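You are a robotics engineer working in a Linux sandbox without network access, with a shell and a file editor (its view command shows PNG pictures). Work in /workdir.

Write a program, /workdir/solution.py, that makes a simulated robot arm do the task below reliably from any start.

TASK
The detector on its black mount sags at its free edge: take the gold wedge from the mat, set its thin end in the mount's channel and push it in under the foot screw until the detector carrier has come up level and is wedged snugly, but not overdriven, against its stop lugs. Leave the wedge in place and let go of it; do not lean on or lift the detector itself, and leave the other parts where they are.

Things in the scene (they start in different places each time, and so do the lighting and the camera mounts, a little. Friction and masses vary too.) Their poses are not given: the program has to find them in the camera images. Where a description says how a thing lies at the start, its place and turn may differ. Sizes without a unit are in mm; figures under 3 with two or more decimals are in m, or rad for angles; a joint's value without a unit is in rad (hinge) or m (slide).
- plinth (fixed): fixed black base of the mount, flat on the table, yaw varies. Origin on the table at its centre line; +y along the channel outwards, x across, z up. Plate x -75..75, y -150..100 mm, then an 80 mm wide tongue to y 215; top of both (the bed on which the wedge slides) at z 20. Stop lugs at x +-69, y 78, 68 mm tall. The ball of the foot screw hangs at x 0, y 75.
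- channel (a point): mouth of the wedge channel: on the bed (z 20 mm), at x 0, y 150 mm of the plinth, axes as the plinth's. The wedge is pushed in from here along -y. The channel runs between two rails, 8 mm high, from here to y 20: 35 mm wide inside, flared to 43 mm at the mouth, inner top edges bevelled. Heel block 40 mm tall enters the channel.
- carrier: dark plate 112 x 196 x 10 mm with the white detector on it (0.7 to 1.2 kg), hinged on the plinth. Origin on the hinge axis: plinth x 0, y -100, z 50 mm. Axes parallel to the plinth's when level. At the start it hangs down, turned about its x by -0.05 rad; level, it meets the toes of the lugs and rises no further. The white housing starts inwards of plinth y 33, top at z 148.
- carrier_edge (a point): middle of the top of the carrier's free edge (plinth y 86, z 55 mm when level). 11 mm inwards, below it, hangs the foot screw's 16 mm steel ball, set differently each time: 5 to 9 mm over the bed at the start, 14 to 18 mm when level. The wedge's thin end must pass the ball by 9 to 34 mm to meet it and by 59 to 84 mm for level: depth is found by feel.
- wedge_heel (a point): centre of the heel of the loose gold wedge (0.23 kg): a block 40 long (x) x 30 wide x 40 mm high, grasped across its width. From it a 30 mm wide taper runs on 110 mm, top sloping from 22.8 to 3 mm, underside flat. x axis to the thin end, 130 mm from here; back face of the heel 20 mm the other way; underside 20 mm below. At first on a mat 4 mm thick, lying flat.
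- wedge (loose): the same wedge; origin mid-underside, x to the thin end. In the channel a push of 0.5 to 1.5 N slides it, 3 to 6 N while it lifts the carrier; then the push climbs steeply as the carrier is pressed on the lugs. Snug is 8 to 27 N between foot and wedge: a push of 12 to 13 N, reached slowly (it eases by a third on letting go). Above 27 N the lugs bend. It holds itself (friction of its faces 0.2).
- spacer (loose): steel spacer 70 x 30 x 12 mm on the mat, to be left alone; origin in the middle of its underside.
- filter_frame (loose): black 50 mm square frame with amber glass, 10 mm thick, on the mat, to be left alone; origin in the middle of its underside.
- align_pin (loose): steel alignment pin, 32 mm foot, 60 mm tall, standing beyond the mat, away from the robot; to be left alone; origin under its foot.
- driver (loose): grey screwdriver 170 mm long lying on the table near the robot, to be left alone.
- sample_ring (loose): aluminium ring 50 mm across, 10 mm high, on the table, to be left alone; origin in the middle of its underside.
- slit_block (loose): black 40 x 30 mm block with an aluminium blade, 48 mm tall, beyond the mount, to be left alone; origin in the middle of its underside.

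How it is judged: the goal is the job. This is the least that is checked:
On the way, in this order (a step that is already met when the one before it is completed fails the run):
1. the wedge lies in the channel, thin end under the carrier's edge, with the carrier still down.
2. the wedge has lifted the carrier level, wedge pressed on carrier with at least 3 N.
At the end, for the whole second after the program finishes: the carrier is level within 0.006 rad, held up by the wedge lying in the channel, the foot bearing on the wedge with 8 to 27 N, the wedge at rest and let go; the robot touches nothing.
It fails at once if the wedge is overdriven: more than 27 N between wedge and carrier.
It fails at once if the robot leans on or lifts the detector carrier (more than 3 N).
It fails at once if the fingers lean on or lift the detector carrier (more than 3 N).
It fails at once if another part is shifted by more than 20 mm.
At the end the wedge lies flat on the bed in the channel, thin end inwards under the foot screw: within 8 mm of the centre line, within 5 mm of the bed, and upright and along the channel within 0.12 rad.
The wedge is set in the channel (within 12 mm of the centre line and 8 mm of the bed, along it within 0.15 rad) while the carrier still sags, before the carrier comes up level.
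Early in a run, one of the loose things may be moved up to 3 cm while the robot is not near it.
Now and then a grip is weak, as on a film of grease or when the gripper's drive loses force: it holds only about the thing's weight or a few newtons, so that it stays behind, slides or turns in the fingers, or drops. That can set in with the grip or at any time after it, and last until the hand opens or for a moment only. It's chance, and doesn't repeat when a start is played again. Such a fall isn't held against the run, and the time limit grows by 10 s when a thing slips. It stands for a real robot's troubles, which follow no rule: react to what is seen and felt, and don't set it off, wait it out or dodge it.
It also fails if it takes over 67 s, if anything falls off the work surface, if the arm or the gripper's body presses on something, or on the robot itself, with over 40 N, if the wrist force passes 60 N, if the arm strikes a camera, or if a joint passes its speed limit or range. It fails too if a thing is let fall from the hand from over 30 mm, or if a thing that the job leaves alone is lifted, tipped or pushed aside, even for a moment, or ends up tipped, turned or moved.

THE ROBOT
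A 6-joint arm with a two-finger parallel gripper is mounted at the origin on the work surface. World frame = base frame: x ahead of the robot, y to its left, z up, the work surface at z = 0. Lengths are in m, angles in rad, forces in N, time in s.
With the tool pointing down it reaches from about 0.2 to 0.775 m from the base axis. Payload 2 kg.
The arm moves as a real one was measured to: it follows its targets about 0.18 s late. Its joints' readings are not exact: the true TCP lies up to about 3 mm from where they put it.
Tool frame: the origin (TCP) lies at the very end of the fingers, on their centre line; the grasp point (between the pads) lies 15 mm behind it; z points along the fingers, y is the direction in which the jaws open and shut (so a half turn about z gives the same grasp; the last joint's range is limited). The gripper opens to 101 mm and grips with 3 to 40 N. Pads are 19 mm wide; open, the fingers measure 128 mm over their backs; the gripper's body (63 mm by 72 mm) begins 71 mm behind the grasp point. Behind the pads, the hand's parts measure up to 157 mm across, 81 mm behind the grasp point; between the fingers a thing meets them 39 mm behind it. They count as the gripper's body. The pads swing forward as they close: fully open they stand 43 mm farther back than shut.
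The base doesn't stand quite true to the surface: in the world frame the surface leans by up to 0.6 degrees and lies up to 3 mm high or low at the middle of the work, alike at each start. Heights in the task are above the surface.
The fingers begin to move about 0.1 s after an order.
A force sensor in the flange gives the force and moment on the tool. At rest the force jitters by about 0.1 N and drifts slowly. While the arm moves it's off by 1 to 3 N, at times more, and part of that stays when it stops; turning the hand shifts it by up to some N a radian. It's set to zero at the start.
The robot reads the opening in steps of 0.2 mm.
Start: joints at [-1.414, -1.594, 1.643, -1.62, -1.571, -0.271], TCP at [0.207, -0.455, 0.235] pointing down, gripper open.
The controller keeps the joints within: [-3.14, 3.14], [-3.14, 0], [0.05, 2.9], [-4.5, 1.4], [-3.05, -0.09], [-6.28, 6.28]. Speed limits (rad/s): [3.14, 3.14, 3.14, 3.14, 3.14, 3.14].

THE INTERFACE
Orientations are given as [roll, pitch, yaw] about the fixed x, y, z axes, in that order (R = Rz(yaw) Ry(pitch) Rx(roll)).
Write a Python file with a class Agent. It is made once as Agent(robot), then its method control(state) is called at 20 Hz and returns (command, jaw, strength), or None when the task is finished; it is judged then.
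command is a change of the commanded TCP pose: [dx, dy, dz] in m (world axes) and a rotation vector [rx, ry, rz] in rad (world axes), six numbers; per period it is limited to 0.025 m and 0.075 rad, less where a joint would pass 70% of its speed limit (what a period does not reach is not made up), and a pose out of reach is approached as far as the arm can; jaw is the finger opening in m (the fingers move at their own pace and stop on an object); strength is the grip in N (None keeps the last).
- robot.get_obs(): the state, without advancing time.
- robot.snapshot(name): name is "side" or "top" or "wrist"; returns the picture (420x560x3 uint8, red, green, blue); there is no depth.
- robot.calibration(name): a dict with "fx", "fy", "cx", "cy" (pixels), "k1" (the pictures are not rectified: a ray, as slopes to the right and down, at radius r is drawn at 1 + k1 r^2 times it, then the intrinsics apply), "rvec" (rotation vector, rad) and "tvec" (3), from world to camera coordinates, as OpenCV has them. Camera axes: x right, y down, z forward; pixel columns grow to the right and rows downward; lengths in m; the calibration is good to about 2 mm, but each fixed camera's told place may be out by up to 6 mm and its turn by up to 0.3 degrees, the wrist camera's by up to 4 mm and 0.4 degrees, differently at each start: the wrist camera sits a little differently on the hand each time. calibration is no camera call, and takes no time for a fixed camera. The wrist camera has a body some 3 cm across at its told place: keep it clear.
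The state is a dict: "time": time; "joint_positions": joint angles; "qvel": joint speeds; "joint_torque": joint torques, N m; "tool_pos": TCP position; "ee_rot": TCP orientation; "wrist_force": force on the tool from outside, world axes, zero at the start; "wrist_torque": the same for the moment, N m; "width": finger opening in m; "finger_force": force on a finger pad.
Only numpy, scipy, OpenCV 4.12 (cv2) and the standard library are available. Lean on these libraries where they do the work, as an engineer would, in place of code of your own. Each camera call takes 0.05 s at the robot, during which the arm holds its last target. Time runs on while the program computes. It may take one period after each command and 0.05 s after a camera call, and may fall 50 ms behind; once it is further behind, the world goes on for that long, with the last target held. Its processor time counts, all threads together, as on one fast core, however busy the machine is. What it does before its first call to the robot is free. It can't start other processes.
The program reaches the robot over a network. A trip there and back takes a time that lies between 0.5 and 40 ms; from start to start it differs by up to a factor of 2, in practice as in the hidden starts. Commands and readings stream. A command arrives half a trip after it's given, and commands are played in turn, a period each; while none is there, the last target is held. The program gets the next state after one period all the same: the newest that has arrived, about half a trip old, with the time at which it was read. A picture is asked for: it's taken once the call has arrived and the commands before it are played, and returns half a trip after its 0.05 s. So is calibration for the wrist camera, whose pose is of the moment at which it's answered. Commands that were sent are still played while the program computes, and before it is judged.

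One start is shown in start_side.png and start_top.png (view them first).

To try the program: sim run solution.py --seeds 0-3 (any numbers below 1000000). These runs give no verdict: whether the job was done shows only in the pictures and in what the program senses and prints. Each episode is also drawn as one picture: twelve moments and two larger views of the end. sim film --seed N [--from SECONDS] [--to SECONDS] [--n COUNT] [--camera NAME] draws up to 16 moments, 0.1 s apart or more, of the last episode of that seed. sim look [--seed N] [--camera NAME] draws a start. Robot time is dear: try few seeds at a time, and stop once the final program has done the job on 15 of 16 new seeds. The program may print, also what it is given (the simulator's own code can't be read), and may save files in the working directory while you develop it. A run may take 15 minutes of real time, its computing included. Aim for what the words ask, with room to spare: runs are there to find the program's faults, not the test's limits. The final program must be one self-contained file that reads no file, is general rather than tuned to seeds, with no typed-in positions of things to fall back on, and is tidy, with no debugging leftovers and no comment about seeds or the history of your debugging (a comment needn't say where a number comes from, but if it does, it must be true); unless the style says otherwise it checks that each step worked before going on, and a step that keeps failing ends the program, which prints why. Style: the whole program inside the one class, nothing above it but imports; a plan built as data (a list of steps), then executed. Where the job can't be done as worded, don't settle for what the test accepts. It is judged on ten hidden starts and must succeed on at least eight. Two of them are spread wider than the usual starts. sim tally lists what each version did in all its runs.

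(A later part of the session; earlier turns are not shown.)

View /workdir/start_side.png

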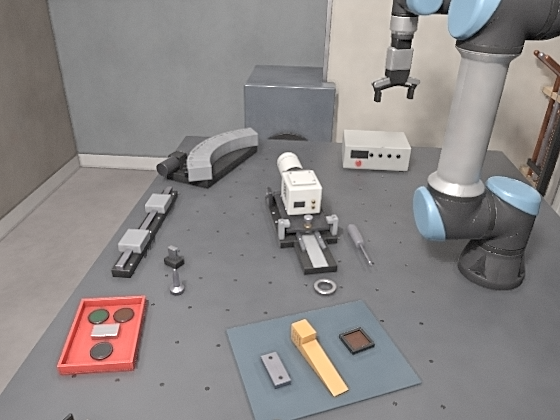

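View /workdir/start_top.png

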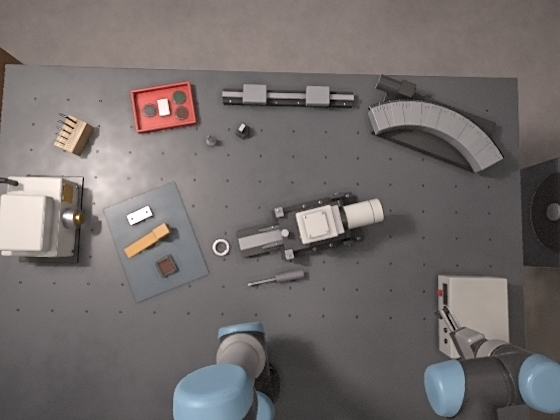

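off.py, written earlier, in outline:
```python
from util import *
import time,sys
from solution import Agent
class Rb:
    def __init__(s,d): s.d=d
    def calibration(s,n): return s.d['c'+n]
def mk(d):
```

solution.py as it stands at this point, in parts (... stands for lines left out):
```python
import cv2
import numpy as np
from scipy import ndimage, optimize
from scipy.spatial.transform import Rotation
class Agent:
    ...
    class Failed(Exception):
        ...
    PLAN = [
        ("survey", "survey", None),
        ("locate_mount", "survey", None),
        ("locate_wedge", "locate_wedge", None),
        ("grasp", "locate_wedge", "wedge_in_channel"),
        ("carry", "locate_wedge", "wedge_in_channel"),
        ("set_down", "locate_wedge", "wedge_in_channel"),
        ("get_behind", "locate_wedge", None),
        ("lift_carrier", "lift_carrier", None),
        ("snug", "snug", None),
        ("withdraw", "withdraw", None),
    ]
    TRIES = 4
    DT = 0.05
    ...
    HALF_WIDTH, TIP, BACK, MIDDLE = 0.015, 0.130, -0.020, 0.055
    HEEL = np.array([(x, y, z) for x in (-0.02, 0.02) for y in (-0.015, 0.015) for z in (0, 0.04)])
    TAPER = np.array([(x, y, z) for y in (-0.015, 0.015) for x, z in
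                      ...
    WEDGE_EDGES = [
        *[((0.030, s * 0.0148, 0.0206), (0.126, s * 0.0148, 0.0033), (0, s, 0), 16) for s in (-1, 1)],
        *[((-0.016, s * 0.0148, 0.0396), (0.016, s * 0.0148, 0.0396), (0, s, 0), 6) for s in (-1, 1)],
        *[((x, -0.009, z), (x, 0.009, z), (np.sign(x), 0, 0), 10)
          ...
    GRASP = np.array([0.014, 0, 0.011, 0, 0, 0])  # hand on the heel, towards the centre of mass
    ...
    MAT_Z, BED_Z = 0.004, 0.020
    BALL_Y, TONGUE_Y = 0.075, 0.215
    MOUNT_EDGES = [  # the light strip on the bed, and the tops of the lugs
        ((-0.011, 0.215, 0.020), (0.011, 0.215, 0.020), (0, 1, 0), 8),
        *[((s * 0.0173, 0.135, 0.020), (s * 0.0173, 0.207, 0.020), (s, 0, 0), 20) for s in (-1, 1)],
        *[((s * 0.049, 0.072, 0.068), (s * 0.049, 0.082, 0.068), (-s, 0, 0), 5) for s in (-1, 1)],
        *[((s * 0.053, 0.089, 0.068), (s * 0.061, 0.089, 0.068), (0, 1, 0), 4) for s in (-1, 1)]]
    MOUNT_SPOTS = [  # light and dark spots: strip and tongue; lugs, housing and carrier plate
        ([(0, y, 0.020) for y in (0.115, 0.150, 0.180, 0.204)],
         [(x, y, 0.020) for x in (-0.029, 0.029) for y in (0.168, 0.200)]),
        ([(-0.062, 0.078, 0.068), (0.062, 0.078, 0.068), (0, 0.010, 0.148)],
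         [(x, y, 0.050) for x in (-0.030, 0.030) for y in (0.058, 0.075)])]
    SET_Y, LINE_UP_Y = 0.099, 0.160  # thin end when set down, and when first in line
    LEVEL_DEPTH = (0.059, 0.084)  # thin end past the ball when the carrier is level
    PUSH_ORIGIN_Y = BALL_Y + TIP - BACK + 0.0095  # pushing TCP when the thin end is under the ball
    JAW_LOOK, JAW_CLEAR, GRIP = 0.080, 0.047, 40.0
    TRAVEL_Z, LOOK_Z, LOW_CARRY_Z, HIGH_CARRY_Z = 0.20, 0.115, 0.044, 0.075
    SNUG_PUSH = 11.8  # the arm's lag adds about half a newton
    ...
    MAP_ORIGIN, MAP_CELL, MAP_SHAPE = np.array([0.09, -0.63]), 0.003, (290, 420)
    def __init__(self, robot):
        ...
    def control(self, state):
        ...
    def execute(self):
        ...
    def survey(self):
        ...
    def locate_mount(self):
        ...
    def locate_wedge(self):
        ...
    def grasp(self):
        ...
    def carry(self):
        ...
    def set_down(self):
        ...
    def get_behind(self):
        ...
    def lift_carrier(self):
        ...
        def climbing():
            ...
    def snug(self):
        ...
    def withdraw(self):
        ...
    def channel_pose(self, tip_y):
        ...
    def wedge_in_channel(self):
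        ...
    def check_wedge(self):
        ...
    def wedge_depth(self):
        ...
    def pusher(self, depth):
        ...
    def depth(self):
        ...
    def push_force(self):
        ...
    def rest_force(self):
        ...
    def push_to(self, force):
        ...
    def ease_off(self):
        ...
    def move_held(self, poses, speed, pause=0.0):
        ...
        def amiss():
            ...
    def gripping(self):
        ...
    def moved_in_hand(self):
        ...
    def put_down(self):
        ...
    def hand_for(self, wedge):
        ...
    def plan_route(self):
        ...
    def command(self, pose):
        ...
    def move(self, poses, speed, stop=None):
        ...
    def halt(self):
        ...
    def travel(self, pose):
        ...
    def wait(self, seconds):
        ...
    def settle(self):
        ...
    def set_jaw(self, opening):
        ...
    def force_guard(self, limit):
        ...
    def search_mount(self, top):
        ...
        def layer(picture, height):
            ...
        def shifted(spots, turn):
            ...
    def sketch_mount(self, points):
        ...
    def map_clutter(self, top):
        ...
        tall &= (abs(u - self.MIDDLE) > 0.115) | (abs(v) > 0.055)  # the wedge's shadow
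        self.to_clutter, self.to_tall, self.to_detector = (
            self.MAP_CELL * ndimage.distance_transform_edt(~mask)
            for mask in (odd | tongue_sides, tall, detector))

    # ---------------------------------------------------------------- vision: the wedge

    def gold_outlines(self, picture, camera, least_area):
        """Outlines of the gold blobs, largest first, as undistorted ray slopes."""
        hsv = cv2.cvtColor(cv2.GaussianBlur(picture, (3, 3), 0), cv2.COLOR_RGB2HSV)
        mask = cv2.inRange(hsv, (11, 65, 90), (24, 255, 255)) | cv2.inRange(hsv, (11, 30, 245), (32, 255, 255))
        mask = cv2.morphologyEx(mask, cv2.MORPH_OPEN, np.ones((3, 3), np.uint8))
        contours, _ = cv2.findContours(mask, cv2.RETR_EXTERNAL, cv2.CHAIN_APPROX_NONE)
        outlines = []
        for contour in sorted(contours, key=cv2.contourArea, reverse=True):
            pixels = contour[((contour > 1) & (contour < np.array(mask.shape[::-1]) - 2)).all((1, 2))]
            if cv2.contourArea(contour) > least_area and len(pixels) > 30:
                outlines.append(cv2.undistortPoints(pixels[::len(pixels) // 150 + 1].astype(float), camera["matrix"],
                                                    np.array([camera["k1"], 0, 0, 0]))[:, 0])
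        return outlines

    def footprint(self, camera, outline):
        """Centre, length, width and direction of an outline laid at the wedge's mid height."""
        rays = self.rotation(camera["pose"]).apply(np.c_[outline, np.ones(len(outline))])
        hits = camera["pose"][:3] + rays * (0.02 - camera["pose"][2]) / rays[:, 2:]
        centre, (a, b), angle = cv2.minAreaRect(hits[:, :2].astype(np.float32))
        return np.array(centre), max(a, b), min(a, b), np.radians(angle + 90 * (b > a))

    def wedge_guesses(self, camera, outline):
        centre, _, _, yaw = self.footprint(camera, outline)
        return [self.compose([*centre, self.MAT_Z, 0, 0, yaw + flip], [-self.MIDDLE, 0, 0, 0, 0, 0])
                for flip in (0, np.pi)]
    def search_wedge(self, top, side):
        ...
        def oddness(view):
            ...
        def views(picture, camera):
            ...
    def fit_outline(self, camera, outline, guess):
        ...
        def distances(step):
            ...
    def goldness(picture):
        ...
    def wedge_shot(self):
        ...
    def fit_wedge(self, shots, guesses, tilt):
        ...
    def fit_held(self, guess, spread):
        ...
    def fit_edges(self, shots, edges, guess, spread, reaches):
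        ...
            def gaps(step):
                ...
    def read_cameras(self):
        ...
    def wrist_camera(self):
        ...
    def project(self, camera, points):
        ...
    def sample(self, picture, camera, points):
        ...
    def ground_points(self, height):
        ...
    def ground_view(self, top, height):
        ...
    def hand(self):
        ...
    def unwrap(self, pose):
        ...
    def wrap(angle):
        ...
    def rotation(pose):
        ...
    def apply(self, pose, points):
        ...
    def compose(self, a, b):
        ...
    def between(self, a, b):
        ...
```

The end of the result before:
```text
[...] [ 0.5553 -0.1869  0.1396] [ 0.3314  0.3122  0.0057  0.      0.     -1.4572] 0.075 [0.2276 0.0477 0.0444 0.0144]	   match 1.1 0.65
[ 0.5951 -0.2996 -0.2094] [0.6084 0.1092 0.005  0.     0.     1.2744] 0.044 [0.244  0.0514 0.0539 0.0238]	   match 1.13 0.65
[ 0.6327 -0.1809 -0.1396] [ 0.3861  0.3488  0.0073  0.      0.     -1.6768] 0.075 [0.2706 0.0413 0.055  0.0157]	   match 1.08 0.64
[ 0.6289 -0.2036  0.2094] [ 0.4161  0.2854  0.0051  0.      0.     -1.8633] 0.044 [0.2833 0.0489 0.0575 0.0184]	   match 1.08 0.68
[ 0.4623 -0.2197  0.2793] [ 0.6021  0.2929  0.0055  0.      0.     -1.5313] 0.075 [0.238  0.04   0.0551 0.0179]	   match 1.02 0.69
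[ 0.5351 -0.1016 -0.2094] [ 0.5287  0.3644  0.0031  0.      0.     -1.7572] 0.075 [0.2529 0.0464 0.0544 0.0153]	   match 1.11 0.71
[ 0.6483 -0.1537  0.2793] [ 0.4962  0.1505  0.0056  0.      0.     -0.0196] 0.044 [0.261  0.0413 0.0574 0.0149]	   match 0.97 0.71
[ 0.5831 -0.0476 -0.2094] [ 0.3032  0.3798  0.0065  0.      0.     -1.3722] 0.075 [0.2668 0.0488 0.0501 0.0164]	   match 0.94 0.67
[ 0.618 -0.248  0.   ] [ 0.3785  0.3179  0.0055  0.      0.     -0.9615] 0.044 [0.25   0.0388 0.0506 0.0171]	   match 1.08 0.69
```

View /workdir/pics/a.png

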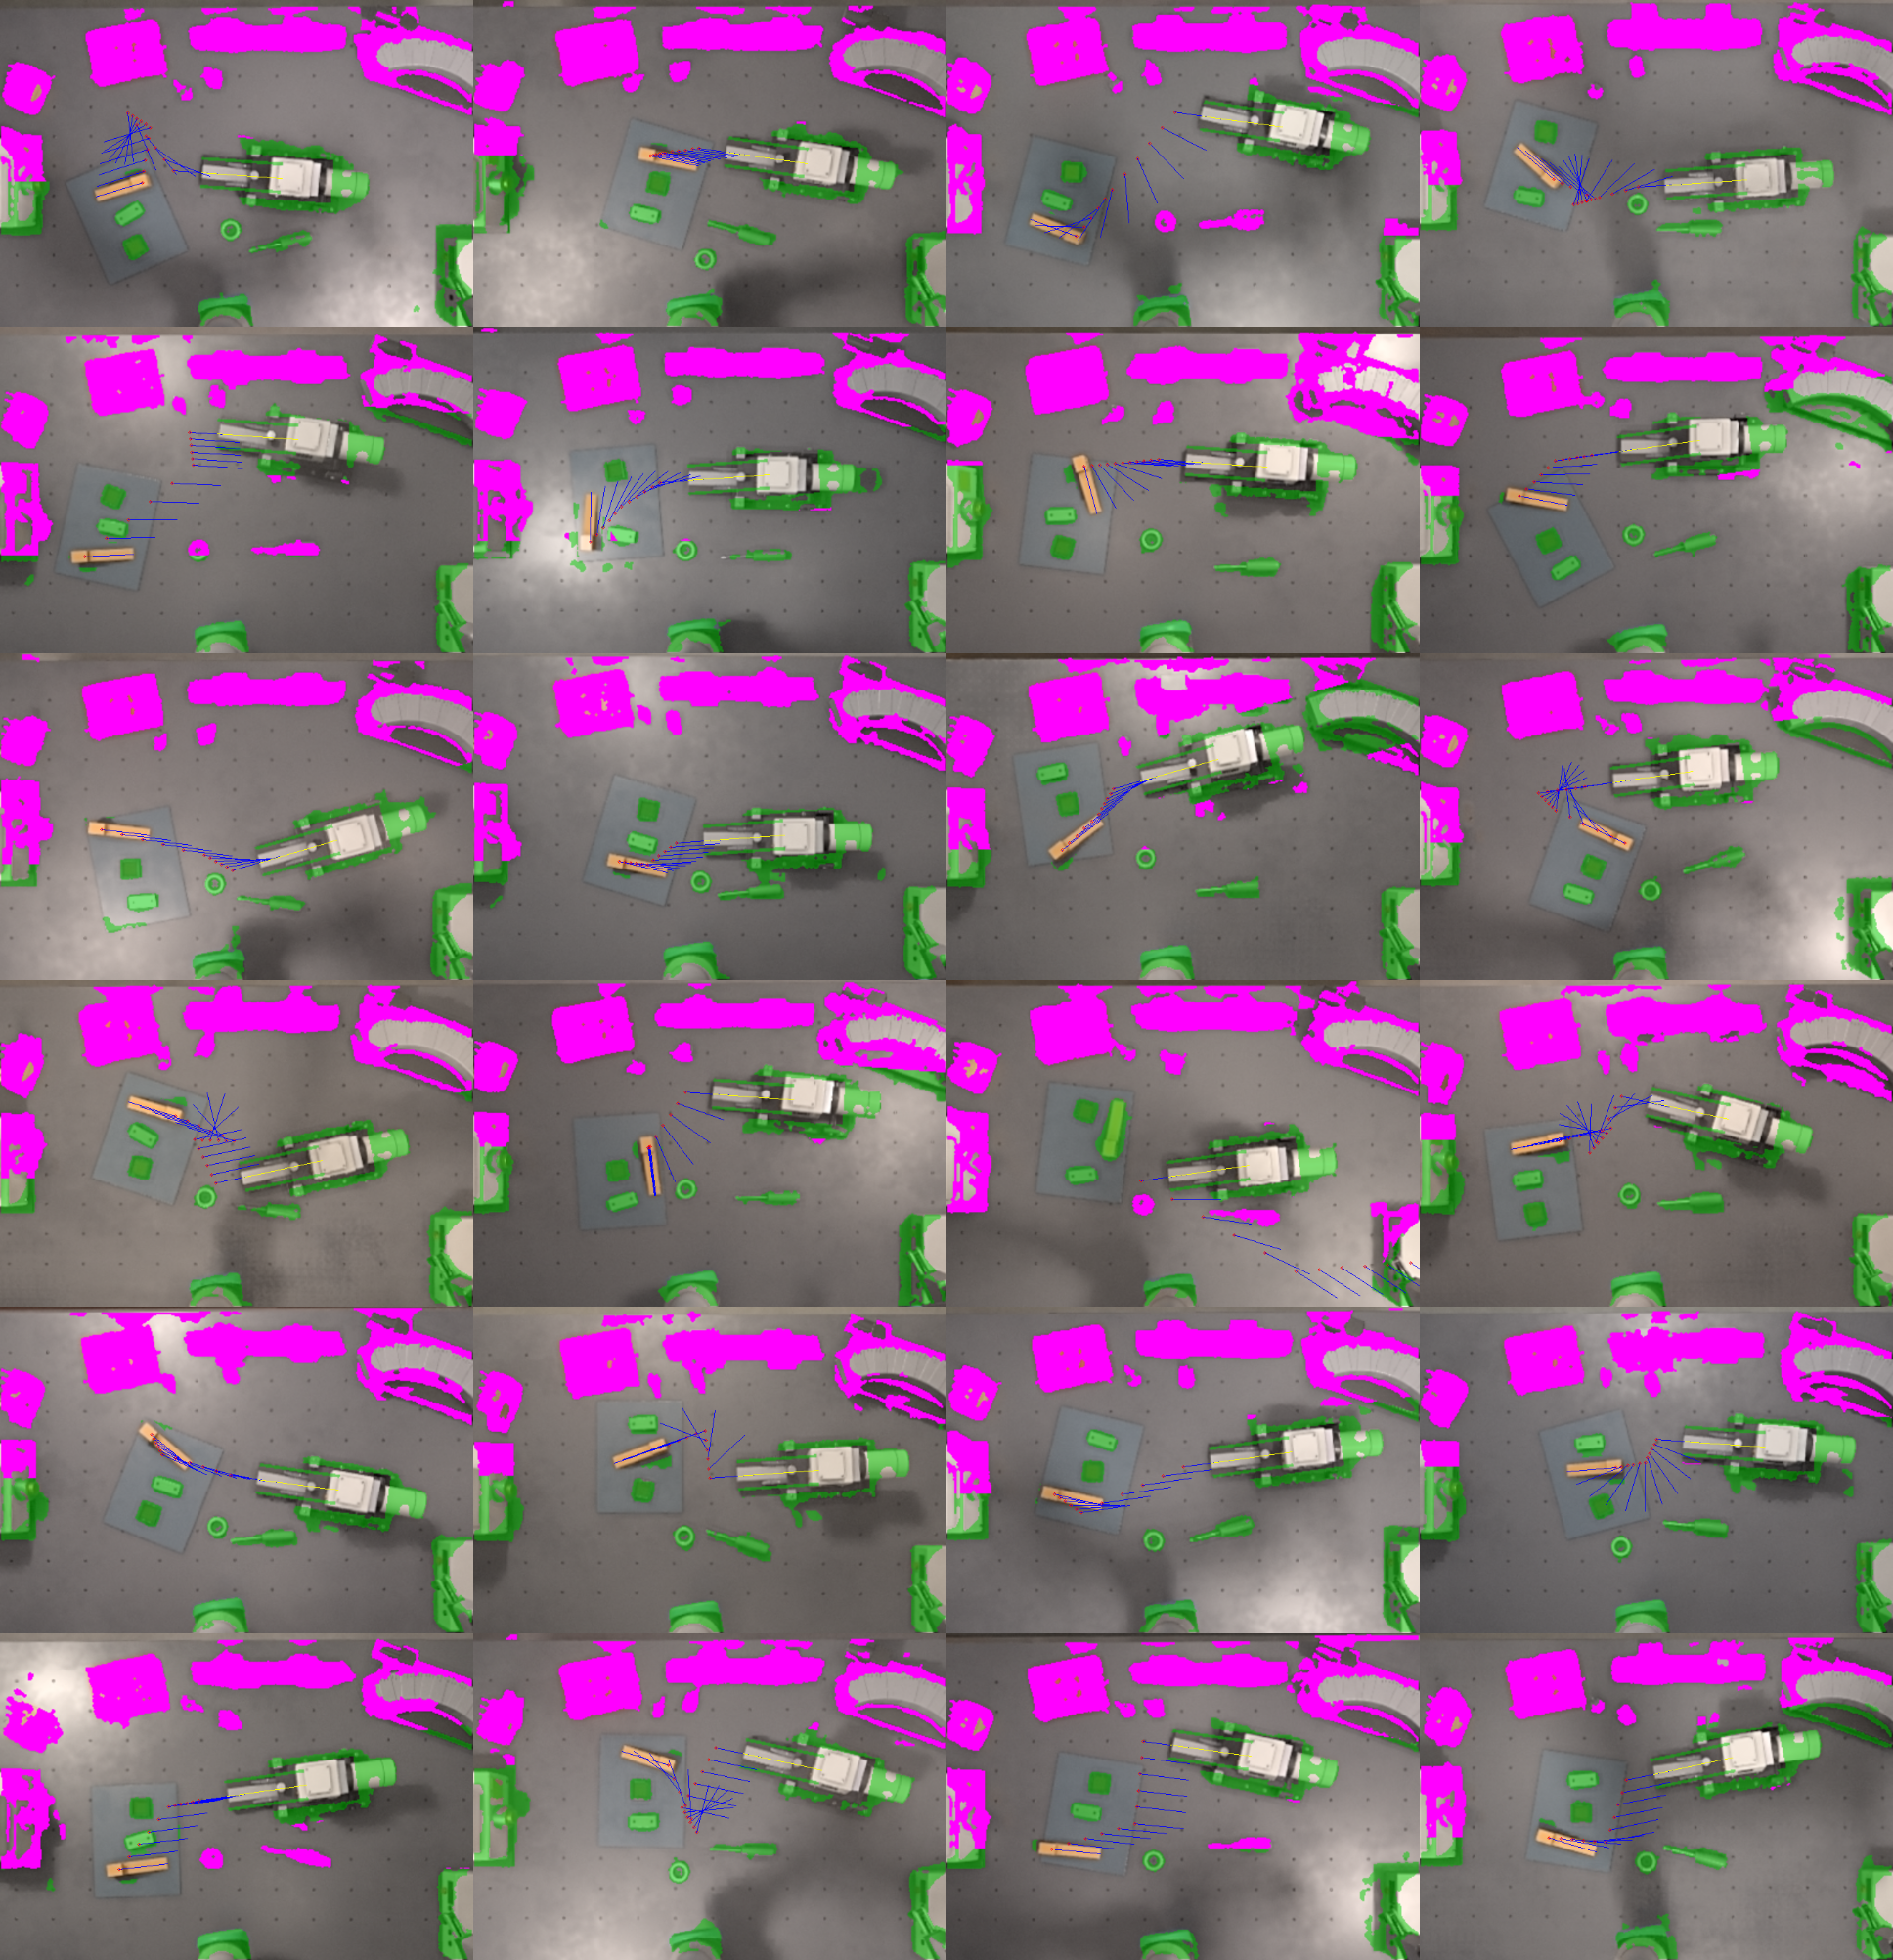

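```bash
cd /workdir; python3 - <<'E'
s=open('solution.py').read()
def cut(a,b,new):
    global s
    i=s.index(a); j=s.index(b,i); s=s[:i]+new+s[j:]
cut("    def gold_outlines","    def footprint",'''    def gold_outlines(self, picture, camera, least_area):
        """Outlines of the gold blobs, with any glare on them, largest first, as ray slopes."""
        hsv = cv2.cvtColor(cv2.GaussianBlur(picture, (3, 3), 0), cv2.COLOR_RGB2HSV)
        gold = cv2.inRange(hsv, (11, 65, 90), (24, 255, 255))
        glare = cv2.inRange(hsv, (11, 30, 245), (32, 255, 255))
        mask = cv2.morphologyEx(gold | glare, cv2.MORPH_OPEN, np.ones((3, 3), np.uint8))
        contours, _ = cv2.findContours(mask, cv2.RETR_EXTERNAL, cv2.CHAIN_APPROX_NONE)
        outlines = []
        for contour in sorted(contours, key=cv2.contourArea, reverse=True):
            if cv2.contourArea(contour) < least_area:
                break
            blob = cv2.drawContours(np.zeros_like(mask), [contour], 0, 255, cv2.FILLED)
            pixels = contour[((contour > 1) & (contour < np.array(mask.shape[::-1]) - 2)).all((1, 2))]
            if np.mean(gold[blob > 0] > 0) > 0.35 and len(pixels) > 30:
                pixels = pixels[::len(pixels) // 150 + 1].astype(float)
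                distortion = np.array([camera["k1"], 0, 0, 0])
                outlines.append(cv2.undistortPoints(pixels, camera["matrix"], distortion)[:, 0])
        return outlines

''')
open('solution.py','w').write(s)
E
cat > off3.py <<'E'
from off import *
import glob
L=[]
for f in sorted(glob.glob('data/[ps]*.pkl')):
    d=load(f[5:-4]); a=mk(d); w=a.search_wedge(d['top'],d['side']); c=a.cameras['top']
    o=sorted([(round(abs(p[1]-.155)+abs(p[2]-.033),3)) for p in (a.footprint(c,x) for x in a.gold_outlines(d['top'],c,120))]); print(o[:3],end=' ')
    im=d['side'].copy(); u=a.project(a.cameras['side'],a.apply(w,np.array([[0,0,.04],[.06,0,0.]]))).astype(int); cv2.circle(im,tuple(u[0].tolist()),4,(255,0,0),-1)
    im=np.pad(im,((99,99),(99,99),(0,0))); L.append(im[u[1,1]+24:u[1,1]+174,u[1,0]+24:u[1,0]+174])
save('a',grid(L,9))
E
python3 off3.py; echo; awk 'length>110{print FILENAME": "FNR" "length}' solution.py; cat solution.py
```

View /workdir/pics/a.png

```text
[0.011, 0.101, 0.108] [0.014, 0.099, 0.1] [0.009, 0.031, 0.101] [0.011, 0.101, 0.105] [0.02, 0.097, 0.107] [0.018, 0.099, 0.101] [0.025, 0.099, 0.106] [0.023, 0.066, 0.102] [0.02, 0.1, 0.103] [0.016, 0.097, 0.1] [0.018, 0.066, 0.101] [0.008, 0.099, 0.107] [0.012, 0.034, 0.091] [0.017, 0.099, 0.107] [0.014, 0.066, 0.099] [0.009, 0.093, 0.104] [0.018, 0.097, 0.102] [0.01, 0.098, 0.103] [0.019, 0.099, 0.107] [0.011, 0.097, 0.103] [0.017, 0.097, 0.106] [0.013, 0.098, 0.105] [0.02, 0.1, 0.106] [0.017, 0.098, 0.104] [0.012, 0.099, 0.102] [0.012, 0.097, 0.104] [0.01, 0.095, 0.106] [0.019, 0.04, 0.099] [0.018, 0.096, 0.103] [0.012, 0.097, 0.099] [0.026, 0.096, 0.106] [0.011, 0.097, 0.1] [0.026, 0.097, 0.105] [0.02, 0.097, 0.104] [0.008, 0.1, 0.107] [0.011, 0.096, 0.101] 
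solution.py: 164 115
solution.py: 507 114
solution.py: 614 112
solution.py: 646 115
import cv2
import numpy as np
from scipy import ndimage, optimize
from scipy.spatial.transform import Rotation


class Agent:
    """Sets the gold wedge in the mount's channel and pushes it snug by feel.

    A pose is [x, y, z, roll, pitch, yaw]. The hand's frame has its origin at the TCP, z up and
    x towards the wrist camera; the wedge's frame has its origin under the middle of the heel.
    Steps are generators that yield one robot command per period.
    """

    class Failed(Exception):
        """A step did not work."""

    # Step, the step to go back to if it fails, and a test under which it isn't needed.
    PLAN = [
        ("survey", "survey", None),
        ("locate_mount", "survey", None),
        ("locate_wedge", "locate_wedge", None),
        ("grasp", "locate_wedge", "wedge_in_channel"),
        ("carry", "locate_wedge", "wedge_in_channel"),
        ("set_down", "locate_wedge", "wedge_in_channel"),
        ("get_behind", "locate_wedge", None),
        ("lift_carrier", "lift_carrier", None),
        ("snug", "snug", None),
        ("withdraw", "withdraw", None),
    ]
    TRIES = 4
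    DT = 0.05

    # The wedge, as two overlapping convex bodies.
    HALF_WIDTH, TIP, BACK, MIDDLE = 0.015, 0.130, -0.020, 0.055
    HEEL = np.array([(x, y, z) for x in (-0.02, 0.02) for y in (-0.015, 0.015) for z in (0, 0.04)])
    TAPER = np.array([(x, y, z) for y in (-0.015, 0.015) for x, z in
                      ((-0.02, 0), (-0.02, 0.0228), (0.02, 0.0228), (0.13, 0.003), (0.13, 0))])
    # Edges seen from above: from, to, outward direction, number of samples.
    WEDGE_EDGES = [
        *[((0.030, s * 0.0148, 0.0206), (0.126, s * 0.0148, 0.0033), (0, s, 0), 16) for s in (-1, 1)],
        *[((-0.016, s * 0.0148, 0.0396), (0.016, s * 0.0148, 0.0396), (0, s, 0), 6) for s in (-1, 1)],
        *[((x, -0.009, z), (x, 0.009, z), (np.sign(x), 0, 0), 10)
          for x, z in ((-0.0198, 0.0398), (0.0197, 0.0397), (0.130, 0.0028))]]
    GRASP = np.array([0.014, 0, 0.011, 0, 0, 0])  # hand on the heel, towards the centre of mass

    # The mount, in the plinth's frame.
    MAT_Z, BED_Z = 0.004, 0.020
    BALL_Y, TONGUE_Y = 0.075, 0.215
    MOUNT_EDGES = [  # the light strip on the bed, and the tops of the lugs
        ((-0.011, 0.215, 0.020), (0.011, 0.215, 0.020), (0, 1, 0), 8),
        *[((s * 0.0173, 0.135, 0.020), (s * 0.0173, 0.207, 0.020), (s, 0, 0), 20) for s in (-1, 1)],
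        *[((s * 0.049, 0.072, 0.068), (s * 0.049, 0.082, 0.068), (-s, 0, 0), 5) for s in (-1, 1)],
        *[((s * 0.053, 0.089, 0.068), (s * 0.061, 0.089, 0.068), (0, 1, 0), 4) for s in (-1, 1)]]
    MOUNT_SPOTS = [  # light and dark spots: strip and tongue; lugs, housing and carrier plate
        ([(0, y, 0.020) for y in (0.115, 0.150, 0.180, 0.204)],
         [(x, y, 0.020) for x in (-0.029, 0.029) for y in (0.168, 0.200)]),
        ([(-0.062, 0.078, 0.068), (0.062, 0.078, 0.068), (0, 0.010, 0.148)],
         [(x, y, 0.050) for x in (-0.030, 0.030) for y in (0.058, 0.075)])]
    SET_Y, LINE_UP_Y = 0.099, 0.160  # thin end when set down, and when first in line
    LEVEL_DEPTH = (0.059, 0.084)  # thin end past the ball when the carrier is level
    PUSH_ORIGIN_Y = BALL_Y + TIP - BACK + 0.0095  # pushing TCP when the thin end is under the ball

    JAW_LOOK, JAW_CLEAR, GRIP = 0.080, 0.047, 40.0
    TRAVEL_Z, LOOK_Z, LOW_CARRY_Z, HIGH_CARRY_Z = 0.20, 0.115, 0.044, 0.075
    SNUG_PUSH = 11.8  # the arm's lag adds about half a newton

    # Ground map: corner, cell size and shape.
    MAP_ORIGIN, MAP_CELL, MAP_SHAPE = np.array([0.09, -0.63]), 0.003, (290, 420)

    def __init__(self, robot):
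        self.robot = robot
        self.state = None
        self.target = None  # commanded hand pose, yaw unwrapped
        self.home = None
        self.jaw = self.JAW_LOOK
        self.cameras = {}
        self.mount = None
        self.wedge = None
        self.held = None  # the wedge's pose in the hand
        self.disturbed = False  # the wedge may no longer lie flat
        self.push_line = None  # a hand pose on the line of the push, in the plinth's frame
        self.snug_depth = None
        self.program = self.execute()

    def control(self, state):
        self.state = state
        return next(self.program, None)

    def execute(self):
        self.target = self.hand()
        self.home = self.target.copy()
        self.read_cameras()
        names = [step[0] for step in self.PLAN]
        failures = dict.fromkeys(names, 0)
        index = 0
        while index < len(self.PLAN):
            name, fallback, needless = self.PLAN[index]
            try:
                if needless is None or not getattr(self, needless)():
                    yield from getattr(self, name)()
                index += 1
            except self.Failed as reason:
                failures[name] += 1
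                print(f"{self.state['time']:.1f} s: {name} failed: {reason}")
                if self.held is not None:
                    yield from self.put_down()
                if failures[name] >= self.TRIES:
                    print(f"Giving up: {name} keeps failing ({reason})")
                    return
                index = names.index(fallback)
        print(f"{self.state['time']:.1f} s: done")

    # ---------------------------------------------------------------- steps

    def survey(self):
        """Find the mount, the wedge and the other parts roughly, in the fixed cameras."""
        if np.linalg.norm(self.target - self.home) > 0.01:
            yield from self.travel(self.home)
        top, side = self.robot.snapshot("top"), self.robot.snapshot("side")
        if self.push_line is None:
            self.mount = self.search_mount(top)
        self.wedge = self.search_wedge(top, side)
        self.map_clutter(top)

    def locate_mount(self):
        """Measure the channel from above it, with the hand turned as it will be for the push."""
        for _ in range(3):
            yield from self.travel(self.compose(self.mount, [0, 0.150, self.LOOK_Z, 0, 0, -np.pi / 2]))
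            grey = cv2.cvtColor(self.robot.snapshot("wrist"), cv2.COLOR_RGB2GRAY).astype(np.float32)
            rough = self.mount
            self.mount, share = self.fit_edges([(self.wrist_camera(), grey)], self.MOUNT_EDGES, rough,
                                               [0.05, 0.05, 0.005, 0, 0, 0.3], (0.018, 0.008, 0.003))
            if share < 0.7:
                raise self.Failed(f"only {share:.0%} of the channel's edges are seen")
            if np.linalg.norm((self.mount - rough)[:2]) < 0.02:
                self.push_line = self.compose(self.channel_pose(self.SET_Y), self.GRASP)
                return
        raise self.Failed("the mount's place does not settle")

    def locate_wedge(self):
        """Measure the wedge from above it, aiming again until the camera looks along it."""
        self.jaw = self.JAW_LOOK
        for _ in range(4):
            aim = self.wedge * [1, 1, 0, 0, 0, 1]
            yield from self.travel(self.compose(aim, [0.040, 0, self.LOOK_Z, 0, 0, 0]))
            picture, camera = self.robot.snapshot("wrist"), self.wrist_camera()
            outlines = self.gold_outlines(picture, camera, 1500)
            if not outlines:
                yield from self.survey()
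                continue
            shots = [(camera, self.goldness(picture))]
            guesses = self.wedge_guesses(camera, outlines[0])
            if self.disturbed:  # tilted, its ends look alike, but a fall doesn't turn it round
                guesses = [max(guesses, key=lambda guess: np.cos(guess[5] - aim[5]))]
            guesses = [self.fit_outline(camera, outlines[0], guess)[0] for guess in guesses]
            self.wedge, share = self.fit_wedge(shots, guesses, tilt=0.1 if self.disturbed else 0)
            off = self.between(aim, self.wedge)
            if abs(off[0]) < 0.02 and abs(off[1]) < 0.018 and abs(off[5]) < 0.2:
                break
        else:
            raise self.Failed("no steady view of the wedge")
        if self.disturbed or share < 0.7:  # a second view shows how it is tilted
            yield from self.travel(self.compose(self.wedge * [1, 1, 0, 0, 0, 1], [0.085, 0, self.LOOK_Z, 0, 0, 0]))
            shots.append(self.wedge_shot())
            self.wedge, share = self.fit_wedge(shots, [self.wedge, *guesses], tilt=0.2)
        if share < 0.6:
            raise self.Failed(f"only {share:.0%} of an upright wedge's edges are seen")

    def grasp(self):
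        """Take the wedge by its heel and check that it comes up flat with the hand."""
        self.wedge[3] = 0  # the pads square it up
        if abs(self.wedge[4]) < 0.05:
            self.wedge[4] = 0
        self.jaw = self.JAW_CLEAR
        over, near, grasp = (self.unwrap(self.compose(self.wedge, self.GRASP + [0, 0, up, 0, 0, 0]))
                             for up in (0.045, 0.012, 0))
        yield from self.move([over], 0.2)
        yield from self.settle()
        if (yield from self.move([near], 0.035, stop=self.force_guard(6.0))):
            raise self.Failed("the fingers met something on the way down")
        if (yield from self.move([grasp], 0.015, stop=self.force_guard(5.0))):
            yield from self.move([self.target + [0, 0, 0.005, 0, 0, 0]], 0.05)
        yield from self.settle()
        yield from self.set_jaw(0.0)
        self.disturbed = True
        # The mount is seen with the same camera, so its mounting error cancels out on setting down.
        expected = self.between(self.hand(), self.wedge) * [1, 0, 1, 0, 0, 0]
        held, share = self.fit_held(expected, [0.004, 0.005, 0.001, 0, 0.01 * bool(self.wedge[4]), 0.01])
        width = self.state["width"]
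        if abs(width - 2 * self.HALF_WIDTH) > 0.004 or share < 0.4:
            yield from self.set_jaw(self.JAW_CLEAR)
            raise self.Failed(f"no grip across the heel (opening {1000 * width:.0f} mm)")
        self.held = held
        self.push_line = self.hand_for(self.channel_pose(self.SET_Y))
        yield from self.move_held([self.target + [0, 0, 0.012, 0, 0, 0]], 0.04, pause=0.25)

    def carry(self):
        """Bring the wedge over the channel, low and over free ground where that is possible."""
        route, height = self.plan_route()
        height = max(height, self.compose(self.target, self.held)[2])
        hands = [self.hand_for([x, y, height, 0, 0, yaw]) for x, y, yaw in route]
        yield from self.move_held(hands[:1], 0.1)
        yield from self.move_held(hands[1:], 0.25)
        above = self.compose(self.mount, self.channel_pose(self.SET_Y))
        above[2] = height
        yield from self.move_held([self.unwrap(self.hand_for(above))], 0.12)

    def set_down(self):
        """Lower the wedge between the rails until it touches the bed, and let go."""
        place = self.unwrap(self.compose(self.mount, self.push_line))
        yield from self.move_held([place + [0, 0, 0.011, 0, 0, 0]], 0.06, pause=0.35)
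        if not (yield from self.move([place - [0, 0, 0.008, 0, 0, 0]], 0.009, stop=self.force_guard(4.0))):
            raise self.Failed("the wedge did not meet the bed")
        self.wedge = self.compose(self.target, self.held)
        self.held = None
        yield from self.set_jaw(self.JAW_CLEAR)
        yield from self.move([self.target + [0, 0, 0.06, 0, 0, 0]], 0.15)
        yield from self.settle()
        self.check_wedge()

    def get_behind(self):
        """Put the shut fingers behind the heel: from there the wrist feels the push alone."""
        self.push_line[2] = self.BED_Z + 0.015
        behind = self.pusher(self.wedge_depth() - 0.008)
        self.jaw = 0.0
        yield from self.move([behind + [0, 0, 0.045, 0, 0, 0]], 0.15)
        yield from self.set_jaw(0.0)
        if (yield from self.move([behind], 0.04, stop=self.force_guard(6.0))):
            raise self.Failed("the fingers met something behind the heel")

    def lift_carrier(self):
        """Push the wedge under the foot until the carrier meets the lugs."""
        zero = yield from self.rest_force()
        shallowest, deepest = self.LEVEL_DEPTH
        if self.depth() < shallowest - 0.012:
            yield from self.move([self.pusher(shallowest - 0.012)], 0.028,
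                                 stop=lambda: self.push_force() - zero > 11.0)
        readings = []

        def climbing():
            readings.append(self.push_force() - zero)
            return np.mean(readings[-3:]) > np.clip(np.median(readings) + 3.0, 6.0, 9.5)

        met = yield from self.move([self.pusher(deepest + 0.012)], 0.005, stop=climbing)
        depth = self.depth()
        yield from self.ease_off()
        if not met:
            raise self.Failed("the push never climbed: the carrier is not on its lugs")
        if depth < shallowest - 0.005:
            raise self.Failed(f"the wedge sticks only {1000 * depth:.0f} mm past the ball")

    def snug(self):
        """Bring the push slowly up to the snug force, against a zero taken just clear of the heel."""
        before = yield from self.rest_force()
        for _ in range(3):  # the push drops a little when the wedge breaks loose
            yield from self.push_to(before + self.SNUG_PUSH)
            pushing = yield from self.rest_force()
            if pushing - before > self.SNUG_PUSH - 0.3:
                break
        self.snug_depth = self.depth()
        yield from self.ease_off()
        after = yield from self.rest_force()
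        push = pushing - (before + after) / 2
        print(f"pushed with {push:.1f} N, {1000 * self.snug_depth:.1f} mm past the ball")
        if push < self.SNUG_PUSH - 1.5:
            raise self.Failed("the push fell short")

    def withdraw(self):
        """Move the hand clear and check that the wedge has stayed in."""
        back = self.pusher(self.snug_depth - 0.015)
        yield from self.move([back], 0.04)
        yield from self.move([back + [0, 0, 0.065, 0, 0, 0]], 0.15)
        yield from self.settle()
        self.wedge = self.compose(self.mount, self.channel_pose(self.BALL_Y - self.snug_depth))
        self.check_wedge()
        if abs(self.wedge_depth() - self.snug_depth) > 0.008:
            raise self.Failed("the wedge is not where it was pushed to")
< truncated lines 284-497 >

    def search_mount(self, top):
        """Find the place and yaw at which both a sketch of the mount and its contrasts fit."""
        grey = cv2.cvtColor(top, cv2.COLOR_RGB2GRAY)
        levels = (45 * np.log1p(grey.astype(np.float32))).astype(np.uint8)
        margin, (rows, columns) = 44, self.MAP_SHAPE

        def layer(picture, height):
            return np.pad(cv2.GaussianBlur(self.ground_view(picture, height), (0, 0), 1.2), margin, "edge")

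        heights = {z for group in self.MOUNT_SPOTS for spots in group for _, _, z in spots}
        layers = {z: layer(levels, z) for z in heights}
        ground = layer(grey, self.BED_Z)[::2, ::2].copy()
        pivot = np.array([0, 0.11, 0])
        around = np.moveaxis(np.mgrid[-margin:margin + 1, -margin:margin + 1, :1], 0, -1)[:, :, 0] * self.MAP_CELL

        def shifted(spots, turn):
            offsets = np.rint(turn.apply(spots - pivot) / self.MAP_CELL).astype(int) + margin
            return [layers[z][i:i + rows, j:j + columns] for (i, j, _), (_, _, z) in zip(offsets, spots)]

        best = (-1, None)
        for yaw in np.radians(np.arange(0, 360, 4)):
            turn = Rotation.from_euler("z", yaw)
            tongue, carrier = (cv2.subtract(np.min(shifted(light, turn), 0), np.max(shifted(dark, turn), 0))
                               for light, dark in self.MOUNT_SPOTS)
            contrast = np.minimum(np.minimum(tongue, carrier)[::2, ::2] / 20, 1)
            sketch = self.sketch_mount(around @ turn.as_matrix() + pivot)[::2, ::2]
            score = cv2.matchTemplate(ground, sketch, cv2.TM_CCOEFF_NORMED) + 0.3 * contrast
            _, peak, _, (j, i) = cv2.minMaxLoc(score)
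            if peak > best[0]:
                centre = self.MAP_ORIGIN + 2 * self.MAP_CELL * np.array([i, j])
                best = peak, self.compose([*centre, 0, 0, 0, yaw], [*-pivot, 0, 0, 0])
        if best[0] < 0.6:
            raise self.Failed(f"the mount is not seen (match {best[0]:.2f})")
        return best[1]

    def sketch_mount(self, points):
        """Rough grey levels from above, at a grid of points in the plinth's frame."""
        x, y = abs(points[..., 0]), points[..., 1]
        sketch = np.full(x.shape, 110, np.uint8)  # table
        sketch[(x < 0.075) & (y < 0.1) | (x < 0.04) & (y < self.TONGUE_Y)] = 65  # plinth
        sketch[(x < 0.0175) & (y > 0.065) & (y < self.TONGUE_Y)] = 175  # strip
        sketch[(abs(x - 0.064) < 0.014) & (abs(y - 0.078) < 0.011)] = 160  # lugs
        sketch[(x < 0.04) & (y < 0.025)] = 210  # housing
        return cv2.GaussianBlur(sketch, (0, 0), 1.2)

    def map_clutter(self, top):
        """Distance maps to things on the ground. The tall ones stand off the mat, on the far side."""
        view = self.ground_view(top, 0.01)
        odd = cv2.absdiff(view, cv2.medianBlur(view, 31)).max(2) > 14
        odd = ndimage.binary_opening(ndimage.binary_closing(odd), np.ones((2, 2)))
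        labels, _ = ndimage.label(odd)
        odd &= np.bincount(labels.ravel())[labels] > 20  # drops the table's holes
        blueness = cv2.blur(view[..., 2].astype(np.float32) - view[..., 0], (3, 3))
        bluish = blueness > np.median(blueness) + 9
        mat = np.zeros(self.MAP_SHAPE, np.uint8)
        blobs, _ = cv2.findContours(bluish.astype(np.uint8), cv2.RETR_EXTERNAL, cv2.CHAIN_APPROX_SIMPLE)
        if blobs:
            cv2.fillConvexPoly(mat, cv2.convexHull(max(blobs, key=cv2.contourArea)), 1)
        cells = self.ground_points(0)
        x, y, _ = np.moveaxis(self.apply(self.between(self.mount, np.zeros(6)), cells), -1, 0)
        u, v, _ = np.moveaxis(self.apply(self.between(self.wedge, np.zeros(6)), cells), -1, 0)
        odd &= (abs(u - self.MIDDLE) > 0.095) | (abs(v) > 0.032)
        odd &= (abs(x) > 0.058) | (abs(y - 0.05) > 0.185)
        detector = (abs(x) < 0.08) & (y < 0.09) & (y > -0.25)
        tongue_sides = (abs(abs(x) - 0.037) < 0.004) & (y > 0) & (y < self.TONGUE_Y)
        tall = odd & ~ndimage.binary_dilation(mat, iterations=5) & ((abs(x) > 0.1) | (y > 0.16))
        tall &= cells[..., 0] > min(self.wedge[0], self.compose(self.mount, self.channel_pose(0.1))[0])
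        tall &= (abs(u - self.MIDDLE) > 0.115) | (abs(v) > 0.055)  # the wedge's shadow
        self.to_clutter, self.to_tall, self.to_detector = (
            self.MAP_CELL * ndimage.distance_transform_edt(~mask)
            for mask in (odd | tongue_sides, tall, detector))

    # ---------------------------------------------------------------- vision: the wedge

    def gold_outlines(self, picture, camera, least_area):
        """Outlines of the gold blobs, with any glare on them, largest first, as ray slopes."""
        hsv = cv2.cvtColor(cv2.GaussianBlur(picture, (3, 3), 0), cv2.COLOR_RGB2HSV)
        gold = cv2.inRange(hsv, (11, 65, 90), (24, 255, 255))
        glare = cv2.inRange(hsv, (11, 30, 245), (32, 255, 255))
        mask = cv2.morphologyEx(gold | glare, cv2.MORPH_OPEN, np.ones((3, 3), np.uint8))
        contours, _ = cv2.findContours(mask, cv2.RETR_EXTERNAL, cv2.CHAIN_APPROX_NONE)
        outlines = []
        for contour in sorted(contours, key=cv2.contourArea, reverse=True):
            if cv2.contourArea(contour) < least_area:
                break
            blob = cv2.drawContours(np.zeros_like(mask), [contour], 0, 255, cv2.FILLED)
            pixels = contour[((contour > 1) & (contour < np.array(mask.shape[::-1]) - 2)).all((1, 2))]
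            if np.mean(gold[blob > 0] > 0) > 0.35 and len(pixels) > 30:
                pixels = pixels[::len(pixels) // 150 + 1].astype(float)
                distortion = np.array([camera["k1"], 0, 0, 0])
                outlines.append(cv2.undistortPoints(pixels, camera["matrix"], distortion)[:, 0])
        return outlines

    def footprint(self, camera, outline):
        """Centre, length, width and direction of an outline laid at the wedge's mid height."""
        rays = self.rotation(camera["pose"]).apply(np.c_[outline, np.ones(len(outline))])
        hits = camera["pose"][:3] + rays * (0.02 - camera["pose"][2]) / rays[:, 2:]
        centre, (a, b), angle = cv2.minAreaRect(hits[:, :2].astype(np.float32))
        return np.array(centre), max(a, b), min(a, b), np.radians(angle + 90 * (b > a))

    def wedge_guesses(self, camera, outline):
        centre, _, _, yaw = self.footprint(camera, outline)
        return [self.compose([*centre, self.MAT_Z, 0, 0, yaw + flip], [-self.MIDDLE, 0, 0, 0, 0, 0])
                for flip in (0, np.pi)]

    def search_wedge(self, top, side):
        """Pick the gold blob of the wedge's size from above; the side view tells its heel."""
        def oddness(view):
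            _, length, width, _ = self.footprint(*view)
            return abs(length - 0.155) + abs(width - 0.033)

        def views(picture, camera):
            return [(camera, outline) for outline in self.gold_outlines(picture, camera, 120)]

        chosen = sorted(views(top, self.cameras["top"]), key=oddness)[:1]
        if not chosen or oddness(chosen[0]) > 0.06:
            raise self.Failed("the wedge is not seen")
        centre = self.footprint(*chosen[0])[0]
        chosen += [view for view in views(side, self.cameras["side"])
                   if np.linalg.norm(self.footprint(*view)[0] - centre) < 0.05]
        fits = [[self.fit_outline(*view, guess) for view in chosen] for guess in self.wedge_guesses(*chosen[0])]
        return min(fits, key=lambda each: sum(misfit for _, misfit in each))[0][0]

    def fit_outline(self, camera, outline, guess):
        """Slide a flat wedge until its silhouette fits an outline. Returns pose and misfit in pixels."""
        def distances(step):
            seen = self.between(camera["pose"], guess + step * spread)
            outside = []
            for body in (self.HEEL, self.TAPER):
                corners = self.apply(seen, body)
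                corners = corners[:, :2] / corners[:, 2:]
                hull = corners[cv2.convexHull(corners.astype(np.float32), returnPoints=False)[:, 0]]
                normals = (np.roll(hull, -1, 0) - hull)[:, ::-1] * [1, -1]
                normals /= np.linalg.norm(normals, axis=1, keepdims=True)
                outside.append((outline @ normals.T - (hull * normals).sum(1)).max(1))
            return np.r_[np.minimum(*outside) * camera["matrix"][0, 0], step]

        spread = np.array([0.05, 0.05, 0.002, 0, 0, 0.5])
        fit = optimize.least_squares(distances, np.zeros(6), loss="soft_l1", ftol=1e-2, max_nfev=15)
        return guess + fit.x * spread, np.abs(fit.fun).mean()

    @staticmethod
    def goldness(picture):
        """Two layers: warm colour for the wedge's outline, and a little brightness for its step."""
        return cv2.transform(picture.astype(np.float32), np.array([[1, 0, -0.75], [0.4, 0, 0]]))

    def wedge_shot(self):
        picture = self.robot.snapshot("wrist")
        return self.wrist_camera(), self.goldness(picture)

    def fit_wedge(self, shots, guesses, tilt):
        spread = [0.02, 0.02, 0.02 if tilt else 0.004, tilt / 10, tilt, 0.2]
        fits = [self.fit_edges(shots, self.WEDGE_EDGES, guess, spread, (0.008, 0.004, 0.002)) for guess in guesses]
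        return max(fits, key=lambda fit: fit[1])

    def fit_held(self, guess, spread):
        """The wedge's pose in the hand, and the share of its edges found."""
        shot = self.cameras["wrist"], self.goldness(self.robot.snapshot("wrist"))
        return self.fit_edges([shot], self.WEDGE_EDGES, guess, spread, (0.005, 0.002))

    # ---------------------------------------------------------------- vision: edge fitting

    def fit_edges(self, shots, edges, guess, spread, reaches):
        """Move a body until its edges lie where the pictures' values drop most steeply.

        `shots` are (camera, picture) pairs, `spread` is how far each part of the pose may be from
        `guess`, and `reaches` are the search distances of the passes. Returns the pose and the share
        of the samples in view that found their edge.
        """
        points = np.vstack([np.linspace(a, b, n) for a, b, _, n in edges])
        along = np.vstack([np.tile(np.subtract(b, a), (n, 1)) for a, b, _, n in edges])
        outward = np.vstack([np.tile(out, (n, 1)) for _, _, out, n in edges])
        step, spread, grain = np.zeros(6), np.array(spread), 0.0001
        for reach in reaches:
            offsets = np.arange(-reach, reach, grain)
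            probes = self.apply(guess + step * spread, points[:, None] + outward[:, None] * offsets[:, None])
            index, eyes, rays, strong = [], [], [], []
            for camera, picture in shots:
                profiles = np.atleast_3d(self.sample(picture, camera, probes))
                drop = -ndimage.gaussian_filter1d(profiles, 6, axis=1, order=1, mode="nearest").min(2)
                pixels = self.project(camera, probes[:, len(offsets) // 2])
                seen = np.flatnonzero(((pixels > 4) & (pixels < np.array(picture.shape[1::-1]) - 5)).all(1))
                index += [seen]
                eyes += [np.tile(camera["pose"][:3], (len(seen), 1))]
                rays += [probes[seen, drop[seen].argmax(1)] - camera["pose"][:3]]
                strong += [drop[seen].max(1) > 0.5]
            index, eyes, rays, strong = map(np.concatenate, (index, eyes, rays, strong))
            if strong.sum() < 10:
                return guess, 0.0

            def gaps(step):
                """How far each sight line passes from its edge, in half millimetres."""
                pose = guess + step * spread
                turn = self.rotation(pose).as_matrix().T
                normals = np.cross(rays, along[index] @ turn)
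                apart = ((points[index] @ turn + pose[:3] - eyes) * normals).sum(1)
                return np.r_[(apart / np.linalg.norm(normals, axis=1))[strong] / 0.0005, step]

            fit = optimize.least_squares(gaps, step, loss="soft_l1" if reach == reaches[0] else "cauchy",
                                         ftol=1e-3, max_nfev=20)
            step = fit.x
        return guess + step * spread, np.sum(np.abs(fit.fun[:-6]) < 1.5) / len(index)

    # ---------------------------------------------------------------- cameras and poses

    def read_cameras(self):
        """Keep each camera's pose: in the world for the fixed ones, in the hand for the wrist's."""
        for name in ("top", "side", "wrist"):
            told = self.robot.calibration(name)
            turn = Rotation.from_rotvec(told["rvec"]).inv()
            pose = np.r_[-turn.apply(told["tvec"]), turn.as_euler("xyz")]
            self.cameras[name] = {
                "pose": self.between(self.hand(), pose) if name == "wrist" else pose,
                "matrix": np.array([[told["fx"], 0, told["cx"]], [0, told["fy"], told["cy"]], [0, 0, 1]]),
                "k1": told["k1"]}

    def wrist_camera(self):
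        camera = self.cameras["wrist"]
        return {**camera, "pose": self.compose(self.hand(), camera["pose"])}

    def project(self, camera, points):
        local = self.apply(self.between(camera["pose"], np.zeros(6)), points)
        slopes = local[..., :2] / local[..., 2:]
        slopes *= 1 + camera["k1"] * (slopes ** 2).sum(-1, keepdims=True)
        return slopes @ camera["matrix"][:2, :2] + camera["matrix"][:2, 2]

    def sample(self, picture, camera, points):
        """The picture's values at a two-dimensional array of world points."""
        return cv2.remap(picture, self.project(camera, points).astype(np.float32), None, cv2.INTER_LINEAR,
                         borderMode=cv2.BORDER_REPLICATE)

    def ground_points(self, height):
        grid = self.MAP_ORIGIN + self.MAP_CELL * np.moveaxis(np.indices(self.MAP_SHAPE), 0, -1)
        return np.dstack([grid, np.full(self.MAP_SHAPE, height)])

    def ground_view(self, top, height):
        return self.sample(top, self.cameras["top"], self.ground_points(height))

    def hand(self):
        tool = np.r_[self.state["tool_pos"], self.state["ee_rot"]]
        return self.compose(tool, [0, 0, 0, np.pi, 0, 0])

    def unwrap(self, pose):
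        """The same pose, with the yaw nearest to the commanded one."""
        return np.r_[pose[:5], self.target[5] + self.wrap(pose[5] - self.target[5])]

    @staticmethod
    def wrap(angle):
        return (angle + np.pi) % (2 * np.pi) - np.pi

    @staticmethod
    def rotation(pose):
        return Rotation.from_euler("xyz", pose[3:])

    def apply(self, pose, points):
        return points @ self.rotation(pose).as_matrix().T + pose[:3]

    def compose(self, a, b):
        """Pose b, given in frame a, in a's parent frame."""
        turn = self.rotation(a)
        return np.r_[a[:3] + turn.apply(b[:3]), (turn * self.rotation(b)).as_euler("xyz")]

    def between(self, a, b):
        """Pose b as seen from frame a."""
        back = self.rotation(a).inv()
        return np.r_[back.apply(np.subtract(b[:3], a[:3])), (back * self.rotation(b)).as_euler("xyz")]
```

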